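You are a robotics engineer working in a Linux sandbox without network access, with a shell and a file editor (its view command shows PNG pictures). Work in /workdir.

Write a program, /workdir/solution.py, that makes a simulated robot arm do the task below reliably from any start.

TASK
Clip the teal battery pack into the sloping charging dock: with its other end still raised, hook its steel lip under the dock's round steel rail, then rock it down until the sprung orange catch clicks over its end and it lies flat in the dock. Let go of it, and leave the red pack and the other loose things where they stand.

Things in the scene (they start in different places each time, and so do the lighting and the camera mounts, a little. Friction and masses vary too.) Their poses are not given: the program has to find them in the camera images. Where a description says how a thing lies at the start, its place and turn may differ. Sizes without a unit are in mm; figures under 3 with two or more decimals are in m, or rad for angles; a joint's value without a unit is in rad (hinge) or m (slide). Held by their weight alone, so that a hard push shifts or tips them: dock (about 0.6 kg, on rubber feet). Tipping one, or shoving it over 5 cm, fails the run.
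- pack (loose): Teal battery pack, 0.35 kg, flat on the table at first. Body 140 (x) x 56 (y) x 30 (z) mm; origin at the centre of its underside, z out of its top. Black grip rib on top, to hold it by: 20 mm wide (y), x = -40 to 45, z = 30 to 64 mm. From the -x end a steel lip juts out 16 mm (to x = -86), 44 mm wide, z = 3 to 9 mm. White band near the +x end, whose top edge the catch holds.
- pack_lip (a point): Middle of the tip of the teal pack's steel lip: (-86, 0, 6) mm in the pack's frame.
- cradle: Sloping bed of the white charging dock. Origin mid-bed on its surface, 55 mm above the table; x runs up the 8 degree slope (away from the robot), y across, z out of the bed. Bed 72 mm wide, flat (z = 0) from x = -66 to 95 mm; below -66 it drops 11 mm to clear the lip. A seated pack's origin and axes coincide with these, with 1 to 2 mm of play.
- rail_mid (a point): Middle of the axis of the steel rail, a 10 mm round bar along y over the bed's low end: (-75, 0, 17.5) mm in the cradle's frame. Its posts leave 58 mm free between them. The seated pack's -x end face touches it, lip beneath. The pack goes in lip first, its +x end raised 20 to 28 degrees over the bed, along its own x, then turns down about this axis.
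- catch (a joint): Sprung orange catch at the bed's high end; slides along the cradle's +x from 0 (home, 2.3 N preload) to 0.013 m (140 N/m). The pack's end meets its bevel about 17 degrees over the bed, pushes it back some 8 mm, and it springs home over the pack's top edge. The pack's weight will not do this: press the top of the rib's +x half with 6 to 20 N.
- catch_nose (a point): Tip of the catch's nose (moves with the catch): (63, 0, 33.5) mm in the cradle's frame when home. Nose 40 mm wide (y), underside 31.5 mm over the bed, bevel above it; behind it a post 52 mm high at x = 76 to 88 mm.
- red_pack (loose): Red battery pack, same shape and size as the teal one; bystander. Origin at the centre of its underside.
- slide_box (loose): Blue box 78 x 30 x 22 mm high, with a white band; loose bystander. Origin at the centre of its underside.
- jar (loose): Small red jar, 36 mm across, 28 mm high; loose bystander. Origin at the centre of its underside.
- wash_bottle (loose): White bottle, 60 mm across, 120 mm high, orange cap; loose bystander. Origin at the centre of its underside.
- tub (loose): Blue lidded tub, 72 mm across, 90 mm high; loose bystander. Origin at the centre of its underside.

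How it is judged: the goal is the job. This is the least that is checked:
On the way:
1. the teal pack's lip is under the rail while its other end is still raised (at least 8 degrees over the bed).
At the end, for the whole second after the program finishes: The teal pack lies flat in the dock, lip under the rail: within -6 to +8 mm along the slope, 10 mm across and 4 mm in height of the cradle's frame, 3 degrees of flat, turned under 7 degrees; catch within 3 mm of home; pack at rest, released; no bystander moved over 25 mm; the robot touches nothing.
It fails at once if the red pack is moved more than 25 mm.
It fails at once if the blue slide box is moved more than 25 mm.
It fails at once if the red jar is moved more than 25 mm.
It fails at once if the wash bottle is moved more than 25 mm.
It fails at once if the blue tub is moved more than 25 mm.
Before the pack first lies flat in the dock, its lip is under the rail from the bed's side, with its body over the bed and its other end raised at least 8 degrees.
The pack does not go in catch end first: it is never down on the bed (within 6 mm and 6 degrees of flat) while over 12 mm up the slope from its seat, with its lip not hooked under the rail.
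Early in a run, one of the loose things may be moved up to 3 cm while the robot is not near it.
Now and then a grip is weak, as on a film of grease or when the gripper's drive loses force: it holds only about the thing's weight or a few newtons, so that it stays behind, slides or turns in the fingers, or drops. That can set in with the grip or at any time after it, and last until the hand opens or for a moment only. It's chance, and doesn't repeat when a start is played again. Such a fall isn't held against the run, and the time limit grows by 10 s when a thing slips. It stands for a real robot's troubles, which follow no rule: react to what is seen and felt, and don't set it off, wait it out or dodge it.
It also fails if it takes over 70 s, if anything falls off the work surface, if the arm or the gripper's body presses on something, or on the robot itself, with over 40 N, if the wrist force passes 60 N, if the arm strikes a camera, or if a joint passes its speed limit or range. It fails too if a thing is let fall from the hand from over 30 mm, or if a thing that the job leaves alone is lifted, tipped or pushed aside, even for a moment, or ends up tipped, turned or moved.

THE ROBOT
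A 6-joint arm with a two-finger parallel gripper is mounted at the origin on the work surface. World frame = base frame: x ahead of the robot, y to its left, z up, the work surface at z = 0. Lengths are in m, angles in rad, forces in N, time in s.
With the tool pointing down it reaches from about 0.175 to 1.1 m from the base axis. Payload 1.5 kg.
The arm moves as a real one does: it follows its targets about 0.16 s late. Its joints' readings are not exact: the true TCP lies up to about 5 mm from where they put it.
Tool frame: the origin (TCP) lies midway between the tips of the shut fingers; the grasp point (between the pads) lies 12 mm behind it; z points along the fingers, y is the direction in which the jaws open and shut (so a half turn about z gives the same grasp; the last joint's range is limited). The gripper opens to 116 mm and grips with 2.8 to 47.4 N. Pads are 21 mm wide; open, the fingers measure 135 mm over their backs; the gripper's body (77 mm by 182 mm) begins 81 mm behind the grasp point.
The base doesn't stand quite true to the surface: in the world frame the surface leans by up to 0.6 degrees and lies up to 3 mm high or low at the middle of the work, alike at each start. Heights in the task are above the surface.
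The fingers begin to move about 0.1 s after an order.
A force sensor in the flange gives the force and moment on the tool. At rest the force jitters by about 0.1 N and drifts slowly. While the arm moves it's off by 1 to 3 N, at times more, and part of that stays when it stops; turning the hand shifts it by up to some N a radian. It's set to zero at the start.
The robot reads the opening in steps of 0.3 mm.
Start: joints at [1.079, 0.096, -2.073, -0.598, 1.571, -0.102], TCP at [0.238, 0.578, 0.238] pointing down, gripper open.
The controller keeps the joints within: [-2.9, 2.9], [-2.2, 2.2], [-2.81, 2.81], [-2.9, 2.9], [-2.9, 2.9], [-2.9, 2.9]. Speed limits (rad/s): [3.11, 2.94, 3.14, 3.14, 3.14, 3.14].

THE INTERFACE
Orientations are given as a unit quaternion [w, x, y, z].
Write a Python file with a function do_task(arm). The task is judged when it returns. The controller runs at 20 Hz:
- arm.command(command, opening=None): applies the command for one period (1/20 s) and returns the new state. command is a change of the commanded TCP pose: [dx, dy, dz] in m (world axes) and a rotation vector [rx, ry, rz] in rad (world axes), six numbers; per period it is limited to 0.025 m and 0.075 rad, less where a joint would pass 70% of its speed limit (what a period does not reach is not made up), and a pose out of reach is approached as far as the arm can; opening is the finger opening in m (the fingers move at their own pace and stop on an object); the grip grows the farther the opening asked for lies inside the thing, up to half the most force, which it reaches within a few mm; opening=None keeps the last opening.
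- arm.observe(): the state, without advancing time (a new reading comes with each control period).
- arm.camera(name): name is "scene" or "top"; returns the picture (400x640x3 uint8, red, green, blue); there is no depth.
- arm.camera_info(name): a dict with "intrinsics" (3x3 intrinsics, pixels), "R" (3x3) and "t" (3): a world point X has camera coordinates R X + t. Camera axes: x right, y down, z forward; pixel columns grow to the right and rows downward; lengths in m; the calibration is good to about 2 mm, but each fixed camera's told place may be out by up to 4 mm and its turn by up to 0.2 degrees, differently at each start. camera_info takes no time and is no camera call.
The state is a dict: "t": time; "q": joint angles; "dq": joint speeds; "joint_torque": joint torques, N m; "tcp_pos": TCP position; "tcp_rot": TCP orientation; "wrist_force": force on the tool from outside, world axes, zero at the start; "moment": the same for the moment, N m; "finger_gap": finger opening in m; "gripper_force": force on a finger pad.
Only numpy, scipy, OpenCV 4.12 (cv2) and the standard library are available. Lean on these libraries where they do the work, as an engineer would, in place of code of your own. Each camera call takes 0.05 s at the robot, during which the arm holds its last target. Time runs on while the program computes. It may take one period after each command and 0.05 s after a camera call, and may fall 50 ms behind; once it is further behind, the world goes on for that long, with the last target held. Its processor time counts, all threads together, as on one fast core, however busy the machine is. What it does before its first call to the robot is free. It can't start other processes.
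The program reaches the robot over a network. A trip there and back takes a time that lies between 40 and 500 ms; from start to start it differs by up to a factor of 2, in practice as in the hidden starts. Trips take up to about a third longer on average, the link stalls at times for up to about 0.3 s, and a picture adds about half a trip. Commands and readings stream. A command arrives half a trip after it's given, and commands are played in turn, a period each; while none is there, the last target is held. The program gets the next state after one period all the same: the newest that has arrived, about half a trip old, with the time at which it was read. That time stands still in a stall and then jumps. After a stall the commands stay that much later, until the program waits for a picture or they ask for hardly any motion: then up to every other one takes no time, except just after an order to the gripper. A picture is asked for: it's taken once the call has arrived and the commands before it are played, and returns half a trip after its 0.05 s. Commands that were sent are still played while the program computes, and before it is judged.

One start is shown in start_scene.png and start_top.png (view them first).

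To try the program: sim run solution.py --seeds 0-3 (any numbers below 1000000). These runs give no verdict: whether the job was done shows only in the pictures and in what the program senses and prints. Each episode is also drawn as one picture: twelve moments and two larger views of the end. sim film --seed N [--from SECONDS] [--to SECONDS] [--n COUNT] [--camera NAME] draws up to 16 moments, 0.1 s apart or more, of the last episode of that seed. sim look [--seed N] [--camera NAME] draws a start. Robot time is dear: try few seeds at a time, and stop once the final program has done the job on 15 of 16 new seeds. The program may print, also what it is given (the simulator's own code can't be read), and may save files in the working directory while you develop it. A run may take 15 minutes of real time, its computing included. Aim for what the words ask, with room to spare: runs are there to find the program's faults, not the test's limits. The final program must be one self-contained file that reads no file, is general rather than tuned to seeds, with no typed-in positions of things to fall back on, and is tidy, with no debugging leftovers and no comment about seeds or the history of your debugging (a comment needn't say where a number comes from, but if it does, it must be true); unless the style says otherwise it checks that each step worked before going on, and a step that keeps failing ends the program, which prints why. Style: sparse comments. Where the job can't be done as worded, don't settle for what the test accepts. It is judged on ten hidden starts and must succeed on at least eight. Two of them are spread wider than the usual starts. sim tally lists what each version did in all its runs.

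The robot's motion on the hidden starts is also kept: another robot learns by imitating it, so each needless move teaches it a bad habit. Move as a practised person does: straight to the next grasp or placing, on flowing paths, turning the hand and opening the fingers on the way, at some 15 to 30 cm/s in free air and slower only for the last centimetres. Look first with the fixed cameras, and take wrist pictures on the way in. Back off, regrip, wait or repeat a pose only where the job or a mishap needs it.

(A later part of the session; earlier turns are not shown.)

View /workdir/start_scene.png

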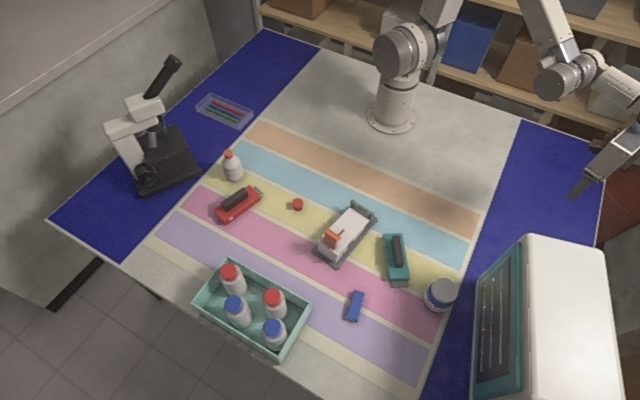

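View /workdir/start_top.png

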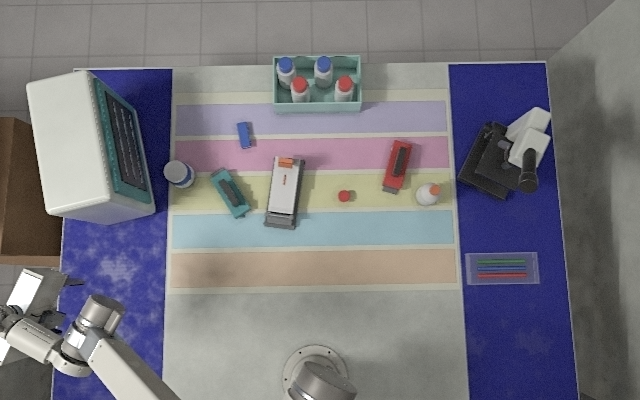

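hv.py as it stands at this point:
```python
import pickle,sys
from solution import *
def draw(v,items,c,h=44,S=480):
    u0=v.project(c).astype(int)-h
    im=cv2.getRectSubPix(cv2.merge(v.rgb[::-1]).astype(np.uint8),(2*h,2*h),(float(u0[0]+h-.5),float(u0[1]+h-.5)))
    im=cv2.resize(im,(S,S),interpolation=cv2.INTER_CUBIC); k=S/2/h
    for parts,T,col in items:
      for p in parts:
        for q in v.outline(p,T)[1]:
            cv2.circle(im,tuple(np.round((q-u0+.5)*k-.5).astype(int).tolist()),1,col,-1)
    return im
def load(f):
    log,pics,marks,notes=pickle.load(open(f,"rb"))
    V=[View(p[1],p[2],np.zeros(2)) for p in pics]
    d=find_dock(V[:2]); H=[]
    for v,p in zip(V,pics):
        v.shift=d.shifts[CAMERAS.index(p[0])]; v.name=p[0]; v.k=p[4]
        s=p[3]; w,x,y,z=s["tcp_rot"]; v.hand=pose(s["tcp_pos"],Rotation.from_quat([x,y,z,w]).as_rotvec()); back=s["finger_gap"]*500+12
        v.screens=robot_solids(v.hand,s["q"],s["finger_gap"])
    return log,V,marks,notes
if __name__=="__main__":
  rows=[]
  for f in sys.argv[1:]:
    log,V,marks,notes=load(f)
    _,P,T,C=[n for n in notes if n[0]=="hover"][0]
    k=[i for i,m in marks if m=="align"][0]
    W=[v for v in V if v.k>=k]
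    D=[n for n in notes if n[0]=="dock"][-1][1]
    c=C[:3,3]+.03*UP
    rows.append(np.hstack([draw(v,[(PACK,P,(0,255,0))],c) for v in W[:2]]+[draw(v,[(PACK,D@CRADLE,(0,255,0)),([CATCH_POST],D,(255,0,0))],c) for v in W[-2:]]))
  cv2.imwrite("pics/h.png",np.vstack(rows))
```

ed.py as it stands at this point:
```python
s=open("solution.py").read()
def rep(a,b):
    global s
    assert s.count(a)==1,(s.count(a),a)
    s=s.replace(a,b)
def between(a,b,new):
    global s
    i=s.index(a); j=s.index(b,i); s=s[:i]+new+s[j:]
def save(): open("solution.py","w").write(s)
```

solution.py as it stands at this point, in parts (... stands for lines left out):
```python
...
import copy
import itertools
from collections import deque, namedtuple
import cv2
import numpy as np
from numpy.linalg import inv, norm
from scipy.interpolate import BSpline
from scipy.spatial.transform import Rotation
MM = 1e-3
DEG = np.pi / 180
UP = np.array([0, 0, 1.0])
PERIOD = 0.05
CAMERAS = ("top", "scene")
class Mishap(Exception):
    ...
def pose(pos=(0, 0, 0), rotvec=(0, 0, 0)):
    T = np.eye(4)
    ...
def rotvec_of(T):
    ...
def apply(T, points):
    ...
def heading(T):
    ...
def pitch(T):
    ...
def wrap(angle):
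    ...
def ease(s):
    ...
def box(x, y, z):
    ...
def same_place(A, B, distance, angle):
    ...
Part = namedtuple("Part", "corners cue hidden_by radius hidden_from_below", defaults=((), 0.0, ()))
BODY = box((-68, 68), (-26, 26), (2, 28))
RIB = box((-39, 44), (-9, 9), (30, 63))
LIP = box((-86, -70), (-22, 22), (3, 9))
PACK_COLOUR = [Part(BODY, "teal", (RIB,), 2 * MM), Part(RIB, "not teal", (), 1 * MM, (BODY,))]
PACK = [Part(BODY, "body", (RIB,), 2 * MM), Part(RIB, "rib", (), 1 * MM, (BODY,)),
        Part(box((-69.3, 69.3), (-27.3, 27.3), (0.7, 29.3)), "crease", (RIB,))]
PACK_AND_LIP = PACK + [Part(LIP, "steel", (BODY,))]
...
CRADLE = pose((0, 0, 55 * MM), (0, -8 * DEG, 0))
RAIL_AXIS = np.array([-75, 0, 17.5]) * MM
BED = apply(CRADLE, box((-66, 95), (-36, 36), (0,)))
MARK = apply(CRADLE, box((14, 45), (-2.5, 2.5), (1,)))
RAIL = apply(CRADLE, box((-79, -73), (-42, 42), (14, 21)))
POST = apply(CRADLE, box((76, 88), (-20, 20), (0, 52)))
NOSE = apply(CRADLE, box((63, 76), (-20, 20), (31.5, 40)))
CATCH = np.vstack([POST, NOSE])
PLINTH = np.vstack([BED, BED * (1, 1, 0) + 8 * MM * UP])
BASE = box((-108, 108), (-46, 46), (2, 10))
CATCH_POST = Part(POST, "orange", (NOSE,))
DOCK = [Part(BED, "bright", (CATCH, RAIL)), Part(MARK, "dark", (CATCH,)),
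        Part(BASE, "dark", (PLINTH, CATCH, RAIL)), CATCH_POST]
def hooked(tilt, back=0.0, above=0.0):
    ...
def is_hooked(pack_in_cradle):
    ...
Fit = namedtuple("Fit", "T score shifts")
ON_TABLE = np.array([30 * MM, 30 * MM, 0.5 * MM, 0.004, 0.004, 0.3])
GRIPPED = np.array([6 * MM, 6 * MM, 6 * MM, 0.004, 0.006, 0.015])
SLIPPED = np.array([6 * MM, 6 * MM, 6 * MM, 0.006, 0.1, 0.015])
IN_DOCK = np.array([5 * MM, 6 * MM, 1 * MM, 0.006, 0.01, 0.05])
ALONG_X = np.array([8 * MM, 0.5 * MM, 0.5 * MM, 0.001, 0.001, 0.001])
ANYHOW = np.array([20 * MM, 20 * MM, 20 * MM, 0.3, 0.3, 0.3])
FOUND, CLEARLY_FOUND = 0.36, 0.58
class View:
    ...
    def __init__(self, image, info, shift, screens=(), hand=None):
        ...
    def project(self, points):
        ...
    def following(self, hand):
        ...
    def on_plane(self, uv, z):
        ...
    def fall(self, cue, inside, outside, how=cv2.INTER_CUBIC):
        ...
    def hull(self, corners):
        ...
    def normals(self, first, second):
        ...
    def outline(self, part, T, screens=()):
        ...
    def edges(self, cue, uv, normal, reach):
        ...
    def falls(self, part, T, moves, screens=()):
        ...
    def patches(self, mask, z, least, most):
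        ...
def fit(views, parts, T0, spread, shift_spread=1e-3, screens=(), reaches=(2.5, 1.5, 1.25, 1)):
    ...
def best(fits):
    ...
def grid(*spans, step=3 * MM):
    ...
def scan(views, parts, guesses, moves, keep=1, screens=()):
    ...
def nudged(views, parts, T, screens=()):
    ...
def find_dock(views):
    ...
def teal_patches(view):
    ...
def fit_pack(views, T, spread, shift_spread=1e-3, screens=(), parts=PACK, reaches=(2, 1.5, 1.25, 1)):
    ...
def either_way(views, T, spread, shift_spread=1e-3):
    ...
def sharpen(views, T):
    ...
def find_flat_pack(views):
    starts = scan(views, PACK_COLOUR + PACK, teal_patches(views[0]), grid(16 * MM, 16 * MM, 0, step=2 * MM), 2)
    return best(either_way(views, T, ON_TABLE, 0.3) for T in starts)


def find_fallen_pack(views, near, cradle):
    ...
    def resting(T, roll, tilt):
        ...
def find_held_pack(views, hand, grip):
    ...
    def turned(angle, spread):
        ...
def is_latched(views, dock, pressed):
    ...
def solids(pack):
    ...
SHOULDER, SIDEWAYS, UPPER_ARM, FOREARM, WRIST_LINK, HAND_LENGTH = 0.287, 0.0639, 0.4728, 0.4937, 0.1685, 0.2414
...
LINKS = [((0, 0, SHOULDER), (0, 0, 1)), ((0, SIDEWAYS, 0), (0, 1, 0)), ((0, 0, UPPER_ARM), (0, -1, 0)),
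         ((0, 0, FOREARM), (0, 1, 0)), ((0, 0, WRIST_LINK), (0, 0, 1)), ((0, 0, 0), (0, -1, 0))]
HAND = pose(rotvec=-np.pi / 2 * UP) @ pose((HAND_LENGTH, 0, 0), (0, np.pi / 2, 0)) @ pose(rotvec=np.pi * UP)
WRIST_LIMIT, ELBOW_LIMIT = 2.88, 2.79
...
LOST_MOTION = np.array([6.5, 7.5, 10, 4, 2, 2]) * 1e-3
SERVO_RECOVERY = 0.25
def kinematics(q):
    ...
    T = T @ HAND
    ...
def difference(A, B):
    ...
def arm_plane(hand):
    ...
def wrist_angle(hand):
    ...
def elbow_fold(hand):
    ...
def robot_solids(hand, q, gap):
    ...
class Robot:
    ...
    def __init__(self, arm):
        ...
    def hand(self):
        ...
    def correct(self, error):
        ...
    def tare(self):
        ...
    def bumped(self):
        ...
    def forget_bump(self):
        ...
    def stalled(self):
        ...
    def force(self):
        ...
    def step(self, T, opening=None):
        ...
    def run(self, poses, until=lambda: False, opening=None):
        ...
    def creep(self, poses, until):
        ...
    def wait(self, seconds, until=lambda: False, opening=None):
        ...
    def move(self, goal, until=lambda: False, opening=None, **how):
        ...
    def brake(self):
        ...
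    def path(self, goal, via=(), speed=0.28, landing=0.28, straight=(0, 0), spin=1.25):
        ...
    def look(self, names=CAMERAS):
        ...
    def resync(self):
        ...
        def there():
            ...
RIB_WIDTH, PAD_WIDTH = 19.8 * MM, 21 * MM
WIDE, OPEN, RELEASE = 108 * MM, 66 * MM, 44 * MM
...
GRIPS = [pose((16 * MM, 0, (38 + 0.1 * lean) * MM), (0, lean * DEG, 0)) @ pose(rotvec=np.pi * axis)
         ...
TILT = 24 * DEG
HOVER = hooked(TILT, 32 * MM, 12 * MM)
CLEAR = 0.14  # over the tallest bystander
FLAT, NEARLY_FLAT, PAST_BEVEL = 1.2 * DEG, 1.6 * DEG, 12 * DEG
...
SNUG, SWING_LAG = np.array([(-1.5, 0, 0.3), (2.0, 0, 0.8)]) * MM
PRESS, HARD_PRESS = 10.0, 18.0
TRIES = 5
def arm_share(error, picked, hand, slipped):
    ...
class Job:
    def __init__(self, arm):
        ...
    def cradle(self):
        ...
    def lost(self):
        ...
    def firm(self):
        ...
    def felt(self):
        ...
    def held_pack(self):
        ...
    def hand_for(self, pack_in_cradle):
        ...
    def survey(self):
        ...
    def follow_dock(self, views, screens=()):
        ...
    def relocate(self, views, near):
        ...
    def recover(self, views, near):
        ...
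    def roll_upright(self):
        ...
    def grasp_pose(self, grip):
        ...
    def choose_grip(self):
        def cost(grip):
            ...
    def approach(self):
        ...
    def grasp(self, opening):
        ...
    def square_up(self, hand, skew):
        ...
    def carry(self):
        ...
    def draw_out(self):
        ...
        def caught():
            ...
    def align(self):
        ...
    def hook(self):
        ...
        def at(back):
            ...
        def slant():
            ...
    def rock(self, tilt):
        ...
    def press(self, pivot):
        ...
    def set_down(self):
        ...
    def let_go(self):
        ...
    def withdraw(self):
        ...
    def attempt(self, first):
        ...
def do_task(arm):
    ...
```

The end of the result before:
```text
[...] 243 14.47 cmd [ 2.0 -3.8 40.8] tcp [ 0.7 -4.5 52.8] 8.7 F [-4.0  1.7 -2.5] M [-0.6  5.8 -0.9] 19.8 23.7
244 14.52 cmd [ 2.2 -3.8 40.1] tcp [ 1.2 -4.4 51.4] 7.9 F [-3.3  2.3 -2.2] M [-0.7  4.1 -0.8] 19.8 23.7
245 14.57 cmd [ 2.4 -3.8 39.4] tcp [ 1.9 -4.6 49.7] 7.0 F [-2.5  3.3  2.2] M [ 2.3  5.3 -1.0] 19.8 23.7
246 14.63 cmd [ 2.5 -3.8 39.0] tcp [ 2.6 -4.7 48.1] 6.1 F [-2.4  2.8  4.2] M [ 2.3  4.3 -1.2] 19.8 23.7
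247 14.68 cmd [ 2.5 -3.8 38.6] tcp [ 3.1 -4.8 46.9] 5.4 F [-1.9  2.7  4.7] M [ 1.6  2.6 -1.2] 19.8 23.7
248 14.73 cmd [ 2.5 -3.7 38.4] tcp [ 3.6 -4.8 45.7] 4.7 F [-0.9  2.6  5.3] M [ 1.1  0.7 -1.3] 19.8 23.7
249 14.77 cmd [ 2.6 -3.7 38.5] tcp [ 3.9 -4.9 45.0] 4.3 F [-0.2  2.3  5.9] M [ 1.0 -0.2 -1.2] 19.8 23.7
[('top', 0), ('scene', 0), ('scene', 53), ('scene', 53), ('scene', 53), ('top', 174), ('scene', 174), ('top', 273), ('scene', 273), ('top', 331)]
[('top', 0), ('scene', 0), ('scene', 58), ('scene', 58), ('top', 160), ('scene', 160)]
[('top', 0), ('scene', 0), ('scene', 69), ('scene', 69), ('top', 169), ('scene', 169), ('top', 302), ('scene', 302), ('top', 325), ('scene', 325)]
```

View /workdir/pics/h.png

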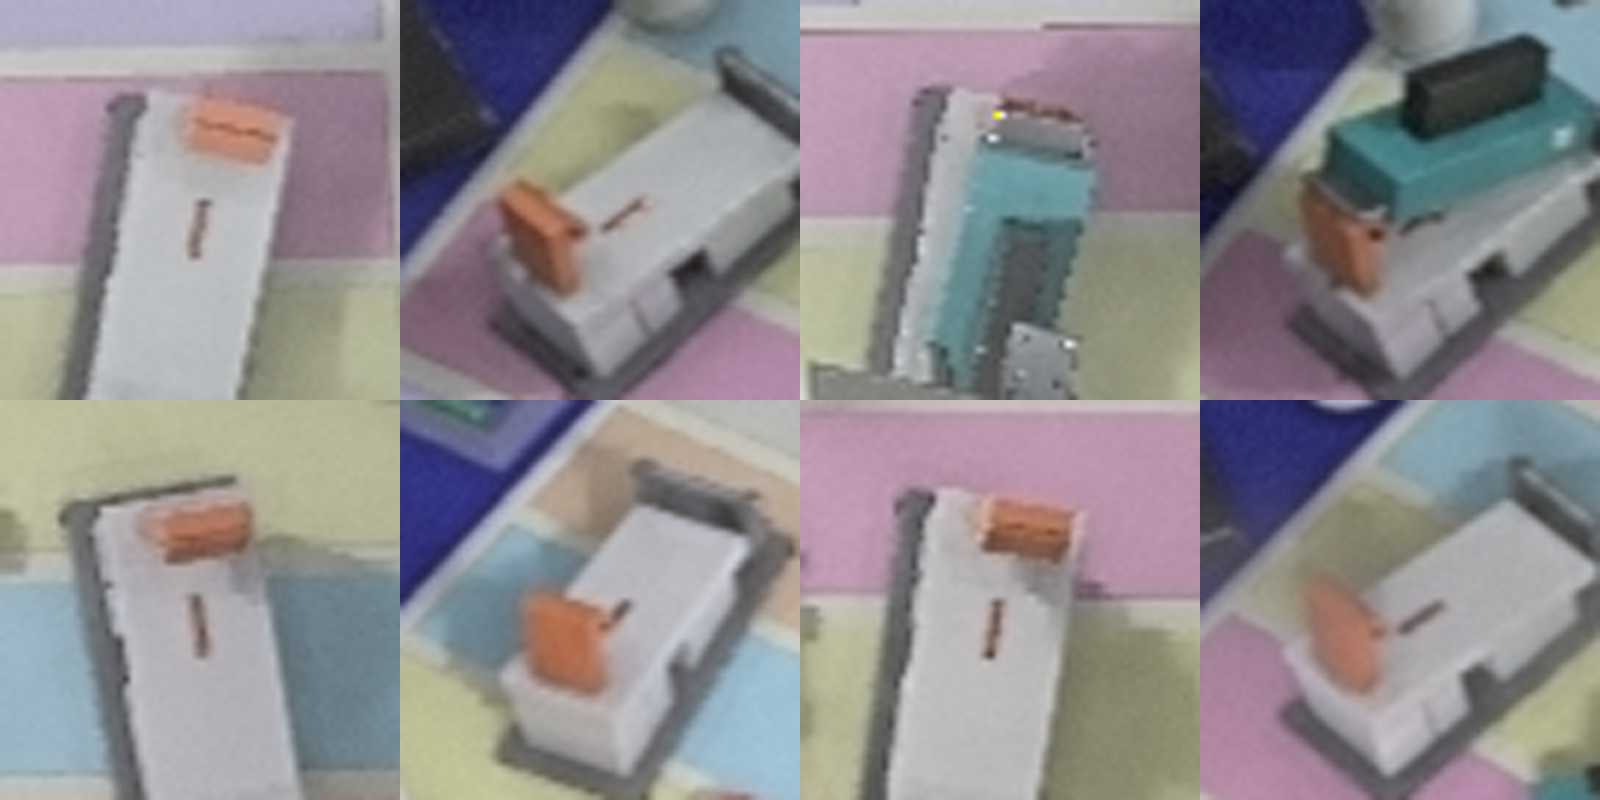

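```bash
cd /workdir && ls data; cat > en.py <<'E'
import hv,sys,glob,pickle
from solution import *
np.set_printoptions(precision=2,suppress=True,linewidth=200)
seen={};rows=[]
for f in sorted(glob.glob("logs/*")):
    log,pics,marks,notes=pickle.load(open(f,"rb"))
    key=tuple(np.round(pics[0][2]["t"],5))
    seen[key]=f
out=[]
for f in seen.values():
    log,V,marks,notes=hv.load(f); W=V[:2]
    p=find_flat_pack(W); q=fit_pack(W,p.T@pose(rotvec=np.pi*UP),ON_TABLE,0.3,parts=PACK_AND_LIP)
    print(f,"%.2f %.2f"%(p.score,q.score))
    rows.append(np.hstack([hv.draw(v,[([PACK_AND_LIP[-1]],p.T,(0,255,0))],p.T[:3,3]+.015*UP,h=34,S=240) for v in W]))
while len(rows)%3: rows.append(rows[0]*0)
cv2.imwrite("pics/h.png",np.vstack([np.hstack(rows[i:i+3]) for i in range(0,len(rows),3)]))
open("uniq.txt","w").write("\n".join(seen.values()))
E
python en.py
```

View /workdir/pics/h.png

```text
s0.pkl
s1.pkl
s10.pkl
s11.pkl
s2.pkl
s3.pkl
s4.pkl
s5.pkl
s6.pkl
s7.pkl
s8.pkl
s9.pkl
logs/15526_12792.pkl 0.68 0.59
logs/14566_13739.pkl 0.69 0.63
logs/14691_18117.pkl 0.67 0.61
logs/14567_13737.pkl 0.73 0.66
logs/15150_1030.pkl 0.59 0.51
logs/14794_21933.pkl 0.60 0.54
logs/14692_18118.pkl 0.61 0.55
logs/14693_18114.pkl 0.59 0.51
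logs/14696_18242.pkl 0.66 0.59
logs/15148_1029.pkl 0.65 0.58
logs/16002_24833.pkl 0.70 0.63
logs/15351_6601.pkl 0.74 0.62
logs/16003_24835.pkl 0.68 0.59
logs/15673_16330.pkl 0.58 0.49
logs/15178_3404.pkl 0.61 0.54
logs/15354_6595.pkl 0.63 0.59
logs/16035_24834.pkl 0.39 0.39
```

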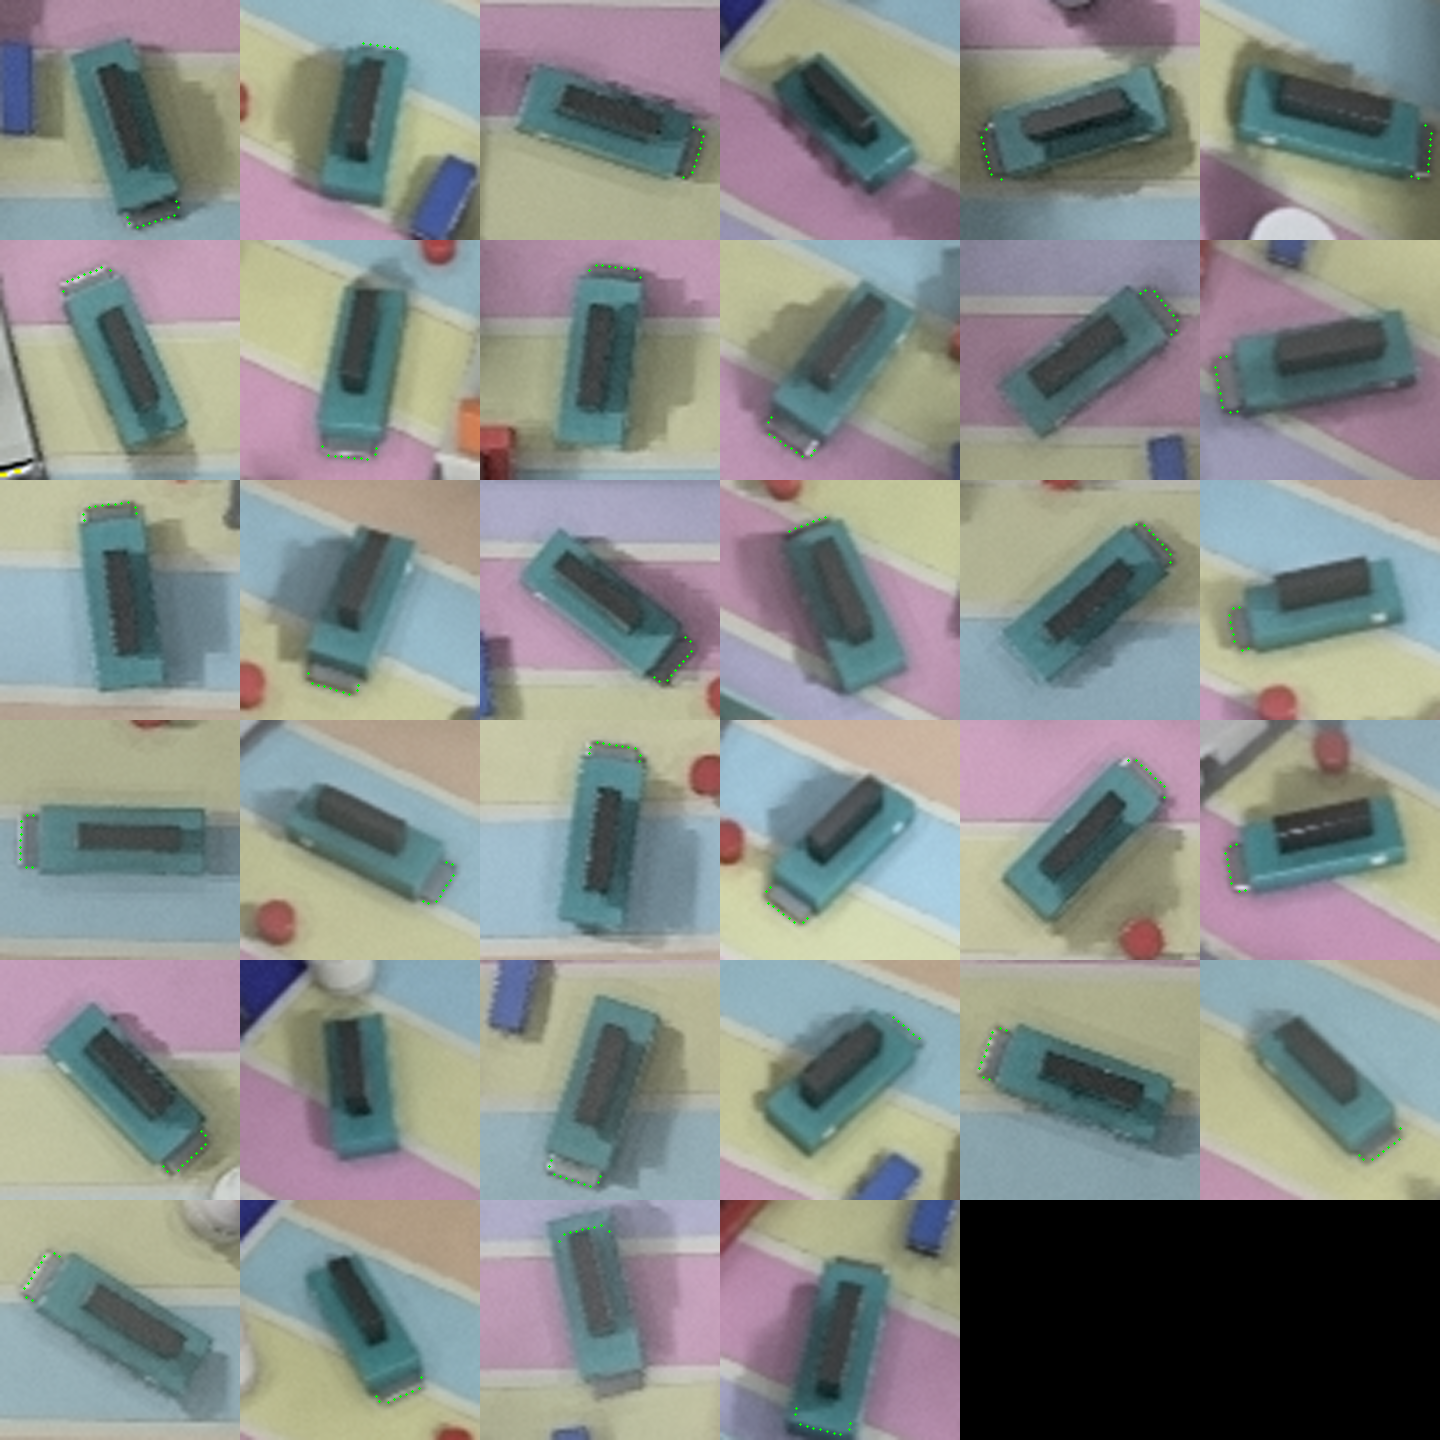

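```bash
cd /workdir && mkdir -p cap && cat > cap.py <<'E'
import pickle,os,time
def do_task(arm):
    P=[(n,arm.camera(n),arm.camera_info(n),arm.observe(),0) for n in ("top","scene")]
    pickle.dump(([],P,[],[]),open(f"cap/{int(time.time()*1000)%10**8}_{os.getpid()}.pkl","wb"))
E
sim run cap.py --seeds 200-223 | tail -1; cat > en2.py <<'E'
import hv,sys,glob,pickle,time
from solution import *
np.set_printoptions(precision=2,suppress=True,linewidth=200)
rows=[]
for f in open("uniq.txt").read().split()[-4:]+sorted(glob.glob("cap/*")):
    log,V,marks,notes=hv.load(f); W=V[:2]; d=find_dock(W); t=time.process_time()
    p=find_flat_pack(W); t=time.process_time()-t; q=fit_pack(W,p.T@pose(rotvec=np.pi*UP),ON_TABLE,0.3,parts=PACK_AND_LIP)
    print(f,"dock %.2f"%d.score,d.T[:2,3],"r %.2f %4.0f"%(norm(d.T[:2,3]),heading(d.T)/DEG),"pack %.2f %.2f"%(p.score,p.score-q.score),p.T[:2,3],"%.2f s"%t, [[round(norm(T[:2,3]-p.T[:2,3])*1e3) for T in teal_patches(v) if norm(T[:2,3]-p.T[:2,3])<.1] for v in W])
    rows.append(np.hstack([hv.draw(v,[(PACK_AND_LIP,p.T,(0,255,0))],p.T[:3,3]+.015*UP,h=34,S=200) for v in W]))
while len(rows)%4: rows.append(rows[0]*0)
cv2.imwrite("pics/h.png",np.vstack([np.hstack(rows[i:i+4]) for i in range(0,len(rows),4)]))
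E
python en2.py
```

```text
24 run
logs/15673_16330.pkl dock 0.77 [ 0.5  -0.17] r 0.53   -7 pack 0.58 0.09 [0.5  0.07] 0.15 s [[3], [5]]
logs/15178_3404.pkl dock 0.82 [0.64 0.06] r 0.64   11 pack 0.61 0.07 [ 0.5  -0.16] 0.14 s [[5], [2]]
logs/15354_6595.pkl dock 0.75 [0.46 0.2 ] r 0.50  -13 pack 0.63 0.04 [ 0.45 -0.26] 0.15 s [[3], [6]]
logs/16035_24834.pkl dock 0.78 [ 0.58 -0.3 ] r 0.65  -13 pack 0.39 0.00 [0.64 0.11] 0.15 s [[18], [23]]
cap/16118303_28827.pkl dock 0.80 [0.52 0.31] r 0.60   -9 pack 0.71 0.10 [ 0.56 -0.17] 0.14 s [[2], [7]]
cap/16118342_28829.pkl dock 0.77 [0.54 0.03] r 0.54    6 pack 0.67 0.07 [ 0.53 -0.15] 0.15 s [[2], [4]]
cap/16118353_28836.pkl dock 0.79 [0.48 0.13] r 0.49   -8 pack 0.69 0.07 [ 0.54 -0.26] 0.14 s [[1], [8]]
cap/16118381_28828.pkl dock 0.81 [0.51 0.03] r 0.51    3 pack 0.69 0.09 [ 0.55 -0.15] 0.14 s [[1], [5]]
cap/16120557_29173.pkl dock 0.74 [ 0.52 -0.18] r 0.55    2 pack 0.71 0.07 [ 0.62 -0.05] 0.15 s [[4], [3]]
cap/16120579_29167.pkl dock 0.68 [ 0.57 -0.3 ] r 0.65   -9 pack 0.49 0.05 [0.64 0.25] 0.14 s [[1], [2]]
cap/16120693_29164.pkl dock 0.77 [ 0.6 -0.1] r 0.61   -8 pack 0.65 0.10 [0.59 0.26] 0.14 s [[3], [2]]
cap/16120841_29170.pkl dock 0.78 [ 0.64 -0.01] r 0.64   -5 pack 0.57 0.07 [0.51 0.17] 0.16 s [[2], [4]]
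cap/16122880_29503.pkl dock 0.69 [ 0.56 -0.34] r 0.66  -14 pack 0.61 0.08 [0.56 0.04] 0.17 s [[3], [7]]
cap/16122977_29500.pkl dock 0.78 [ 0.52 -0.05] r 0.52    1 pack 0.80 0.09 [ 0.56 -0.31] 0.15 s [[4], [5]]
cap/16123084_29506.pkl dock 0.81 [0.62 0.09] r 0.63    4 pack 0.64 0.08 [0.56 0.31] 0.14 s [[2], [4]]
cap/16123220_29509.pkl dock 0.77 [0.56 0.19] r 0.60    4 pack 0.67 0.08 [ 0.62 -0.23] 0.14 s [[6], [5]]
cap/16125164_29842.pkl dock 0.63 [ 0.53 -0.24] r 0.58   12 pack 0.65 0.08 [ 0.65 -0.1 ] 0.17 s [[4], [4]]
cap/16125181_29836.pkl dock 0.77 [ 0.58 -0.06] r 0.59    8 pack 0.57 0.09 [ 0.48 -0.24] 0.16 s [[4], [9]]
cap/16125235_29839.pkl dock 0.76 [ 0.57 -0.15] r 0.59   -3 pack 0.64 0.05 [0.58 0.29] 0.16 s [[3], [4]]
cap/16125579_29845.pkl dock 0.78 [0.57 0.26] r 0.63   10 pack 0.67 0.03 [ 0.64 -0.3 ] 0.14 s [[5], [8]]
cap/16127285_30172.pkl dock 0.77 [ 0.51 -0.08] r 0.52    3 pack 0.47 0.06 [0.55 0.31] 0.13 s [[2], [3]]
cap/16127299_30178.pkl dock 0.76 [0.57 0.04] r 0.57    4 pack 0.74 0.08 [ 0.54 -0.23] 0.16 s [[1], [7]]
cap/16127321_30174.pkl dock 0.87 [0.47 0.25] r 0.53    5 pack 0.65 0.09 [0.57 0.08] 0.15 s [[2], [1]]
cap/16128148_30181.pkl dock 0.84 [0.52 0.17] r 0.55   14 pack 0.50 0.08 [ 0.58 -0.  ] 0.16 s [[4], [1]]
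cap/16129384_30471.pkl dock 0.80 [ 0.59 -0.03] r 0.59   12 pack 0.65 0.05 [0.49 0.15] 0.16 s [[3], [1]]
cap/16129399_30475.pkl dock 0.78 [0.47 0.26] r 0.54    5 pack 0.65 0.11 [ 0.48 -0.04] 0.15 s [[2], [2]]
cap/16129732_30480.pkl dock 0.78 [ 0.64 -0.11] r 0.65   11 pack 0.69 0.11 [0.55 0.12] 0.16 s [[4], [3]]
cap/16130157_30517.pkl dock 0.78 [0.51 0.18] r 0.54   -6 pack 0.61 0.04 [0.64 0.05] 0.15 s [[1], [2]]
```

```bash
cd /workdir && cat > e11.py <<'E'
from ed import *
rep('''    starts = scan(views, PACK_COLOUR + PACK, teal_patches(views[0]), grid(16 * MM, 16 * MM, 0, step=2 * MM), 2)
''','''    starts = [T for view, span in zip(views, (4 * MM, 8 * MM))
              for T in scan(views, PACK_COLOUR + PACK, teal_patches(view), grid(span, span, 0, step=2 * MM))]
    starts += scan(views, PACK_COLOUR + PACK, teal_patches(views[0]), grid(24 * MM, 24 * MM, 0, step=2 * MM), 2)
''')
save()
E
python e11.py; python en2.py | cut -c 24-; cat > en3.py <<'E'
import hv,sys,glob,pickle,time
from solution import *
for f in sorted(glob.glob("logs/1[456]*")):
    log,V,marks,notes=hv.load(f); H=[n for n in notes if n[0]=="hover"]
    if not H or f<"logs/14678": continue
    k=[i for i,m in marks if m=="align"][0]; W=[v for v in V if v.k>=k][:2]; W=[v.following(W[1].hand) for v in W]
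    P=H[0][1]; F=P@pose(rotvec=np.pi*UP)
    s=[fit_pack(W,T,GRIPPED,0.7,parts=PACK_AND_LIP,reaches=(2.5,2,1.5,1.25,1)).score for T in (P,F)]
    print(f,"%.2f %.2f  %.2f"%(*s,s[0]-s[1]),[len(v.outline(PACK_AND_LIP[-1],T)[0]) for T in (P,F) for v in W])
E
python en3.py
```

View /workdir/pics/h.png

```text
ck 0.77 [ 0.5  -0.17] r 0.53   -7 pack 0.58 0.08 [0.5  0.07] 0.36 s [[3], [5]]
k 0.82 [0.64 0.06] r 0.64   11 pack 0.61 0.07 [ 0.5  -0.16] 0.32 s [[5], [2]]
k 0.75 [0.46 0.2 ] r 0.50  -13 pack 0.63 0.05 [ 0.46 -0.26] 0.33 s [[3], [6]]
ck 0.78 [ 0.58 -0.3 ] r 0.65  -13 pack 0.61 0.08 [0.66 0.12] 0.34 s [[42], [1]]
dock 0.80 [0.52 0.31] r 0.60   -9 pack 0.71 0.10 [ 0.56 -0.17] 0.31 s [[2], [7]]
dock 0.77 [0.54 0.03] r 0.54    6 pack 0.67 0.08 [ 0.53 -0.15] 0.32 s [[2], [4]]
dock 0.79 [0.48 0.13] r 0.49   -8 pack 0.69 0.07 [ 0.54 -0.26] 0.31 s [[1], [8]]
dock 0.81 [0.51 0.03] r 0.51    3 pack 0.69 0.09 [ 0.55 -0.15] 0.31 s [[1], [5]]
dock 0.74 [ 0.52 -0.18] r 0.55    2 pack 0.71 0.07 [ 0.62 -0.05] 0.33 s [[4], [3]]
dock 0.68 [ 0.57 -0.3 ] r 0.65   -9 pack 0.49 0.05 [0.64 0.25] 0.31 s [[1], [2]]
dock 0.77 [ 0.6 -0.1] r 0.61   -8 pack 0.65 0.10 [0.59 0.26] 0.28 s [[3], [2]]
dock 0.78 [ 0.64 -0.01] r 0.64   -5 pack 0.58 0.07 [0.51 0.17] 0.33 s [[2], [4]]
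dock 0.69 [ 0.56 -0.34] r 0.66  -14 pack 0.61 0.08 [0.56 0.04] 0.35 s [[3], [7]]
dock 0.78 [ 0.52 -0.05] r 0.52    1 pack 0.80 0.09 [ 0.56 -0.31] 0.31 s [[4], [5]]
dock 0.81 [0.62 0.09] r 0.63    4 pack 0.64 0.08 [0.56 0.31] 0.29 s [[2], [4]]
dock 0.77 [0.56 0.19] r 0.60    4 pack 0.67 0.08 [ 0.62 -0.23] 0.31 s [[6], [5]]
dock 0.63 [ 0.53 -0.24] r 0.58   12 pack 0.65 0.08 [ 0.65 -0.1 ] 0.33 s [[4], [4]]
dock 0.77 [ 0.58 -0.06] r 0.59    8 pack 0.57 0.09 [ 0.48 -0.24] 0.34 s [[4], [9]]
dock 0.76 [ 0.57 -0.15] r 0.59   -3 pack 0.64 0.05 [0.58 0.29] 0.35 s [[3], [4]]
dock 0.78 [0.57 0.26] r 0.63   10 pack 0.67 0.03 [ 0.64 -0.3 ] 0.30 s [[5], [8]]
dock 0.77 [ 0.51 -0.08] r 0.52    3 pack 0.47 0.06 [0.55 0.31] 0.31 s [[2], [3]]
dock 0.76 [0.57 0.04] r 0.57    4 pack 0.74 0.08 [ 0.54 -0.23] 0.35 s [[1], [7]]
dock 0.87 [0.47 0.25] r 0.53    5 pack 0.65 0.09 [0.57 0.08] 0.32 s [[2], [1]]
dock 0.84 [0.52 0.17] r 0.55   14 pack 0.50 0.08 [ 0.58 -0.  ] 0.37 s [[4], [1]]
dock 0.80 [ 0.59 -0.03] r 0.59   12 pack 0.65 0.05 [0.49 0.15] 0.37 s [[3], [1]]
dock 0.78 [0.47 0.26] r 0.54    5 pack 0.65 0.11 [ 0.48 -0.04] 0.35 s [[2], [2]]
dock 0.78 [ 0.64 -0.11] r 0.65   11 pack 0.69 0.11 [0.55 0.12] 0.34 s [[4], [3]]
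dock 0.78 [0.51 0.18] r 0.54   -6 pack 0.61 0.04 [0.64 0.05] 0.32 s [[1], [2]]
logs/14678_17172.pkl 0.76 0.61  0.15 [0, 0, 12, 9]
logs/14691_18117.pkl 0.77 0.64  0.13 [0, 0, 12, 10]
logs/14692_18118.pkl 0.80 0.65  0.15 [0, 0, 12, 10]
logs/14693_18114.pkl 0.67 0.57  0.10 [0, 0, 11, 12]
logs/14696_18242.pkl 0.72 0.61  0.10 [0, 0, 12, 11]
logs/14794_21933.pkl 0.70 0.60  0.11 [0, 0, 12, 9]
logs/14807_22751.pkl 0.73 0.60  0.13 [0, 0, 12, 7]
logs/14808_22749.pkl 0.80 0.68  0.12 [0, 0, 12, 6]
logs/14808_22752.pkl 0.76 0.60  0.16 [0, 0, 12, 9]
logs/14813_22753.pkl 0.61 0.58  0.02 [0, 0, 11, 10]
logs/14819_24100.pkl 0.67 0.53  0.15 [0, 0, 12, 7]
logs/14820_24275.pkl 0.65 0.54  0.11 [0, 0, 12, 10]
logs/14822_24300.pkl 0.75 0.62  0.13 [0, 0, 12, 10]
logs/15067_30047.pkl 0.74 0.60  0.14 [0, 0, 12, 8]
logs/15068_30046.pkl 0.59 0.58  0.01 [0, 0, 11, 10]
logs/15073_30049.pkl 0.77 0.65  0.12 [0, 0, 12, 6]
logs/15148_1029.pkl 0.74 0.61  0.13 [0, 0, 12, 8]
logs/15149_1027.pkl 0.77 0.65  0.12 [0, 0, 12, 6]
logs/15150_1030.pkl 0.77 0.61  0.16 [0, 0, 12, 9]
logs/15175_3401.pkl 0.66 0.52  0.14 [0, 0, 12, 7]
logs/15178_3404.pkl 0.66 0.54  0.12 [0, 0, 12, 10]
logs/15351_6601.pkl 0.75 0.61  0.14 [0, 0, 12, 9]
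logs/15354_6595.pkl 0.75 0.64  0.12 [0, 0, 12, 10]
logs/15477_10361.pkl 0.60 0.58  0.02 [0, 0, 11, 10]
logs/15481_10358.pkl 0.75 0.62  0.13 [0, 0, 11, 11]
logs/15526_12792.pkl 0.73 0.59  0.14 [0, 0, 11, 11]
logs/15673_16330.pkl 0.72 0.58  0.14 [0, 0, 10, 8]
logs/15675_16329.pkl 0.83 0.68  0.15 [0, 0, 12, 6]
logs/15845_24056.pkl 0.59 0.65  -0.07 [0, 0, 12, 9]
logs/16002_24833.pkl 0.78 0.65  0.13 [0, 0, 12, 6]
logs/16003_24835.pkl 0.61 0.59  0.02 [0, 0, 11, 10]
logs/16035_24834.pkl 0.58 0.65  -0.07 [0, 0, 12, 9]
```

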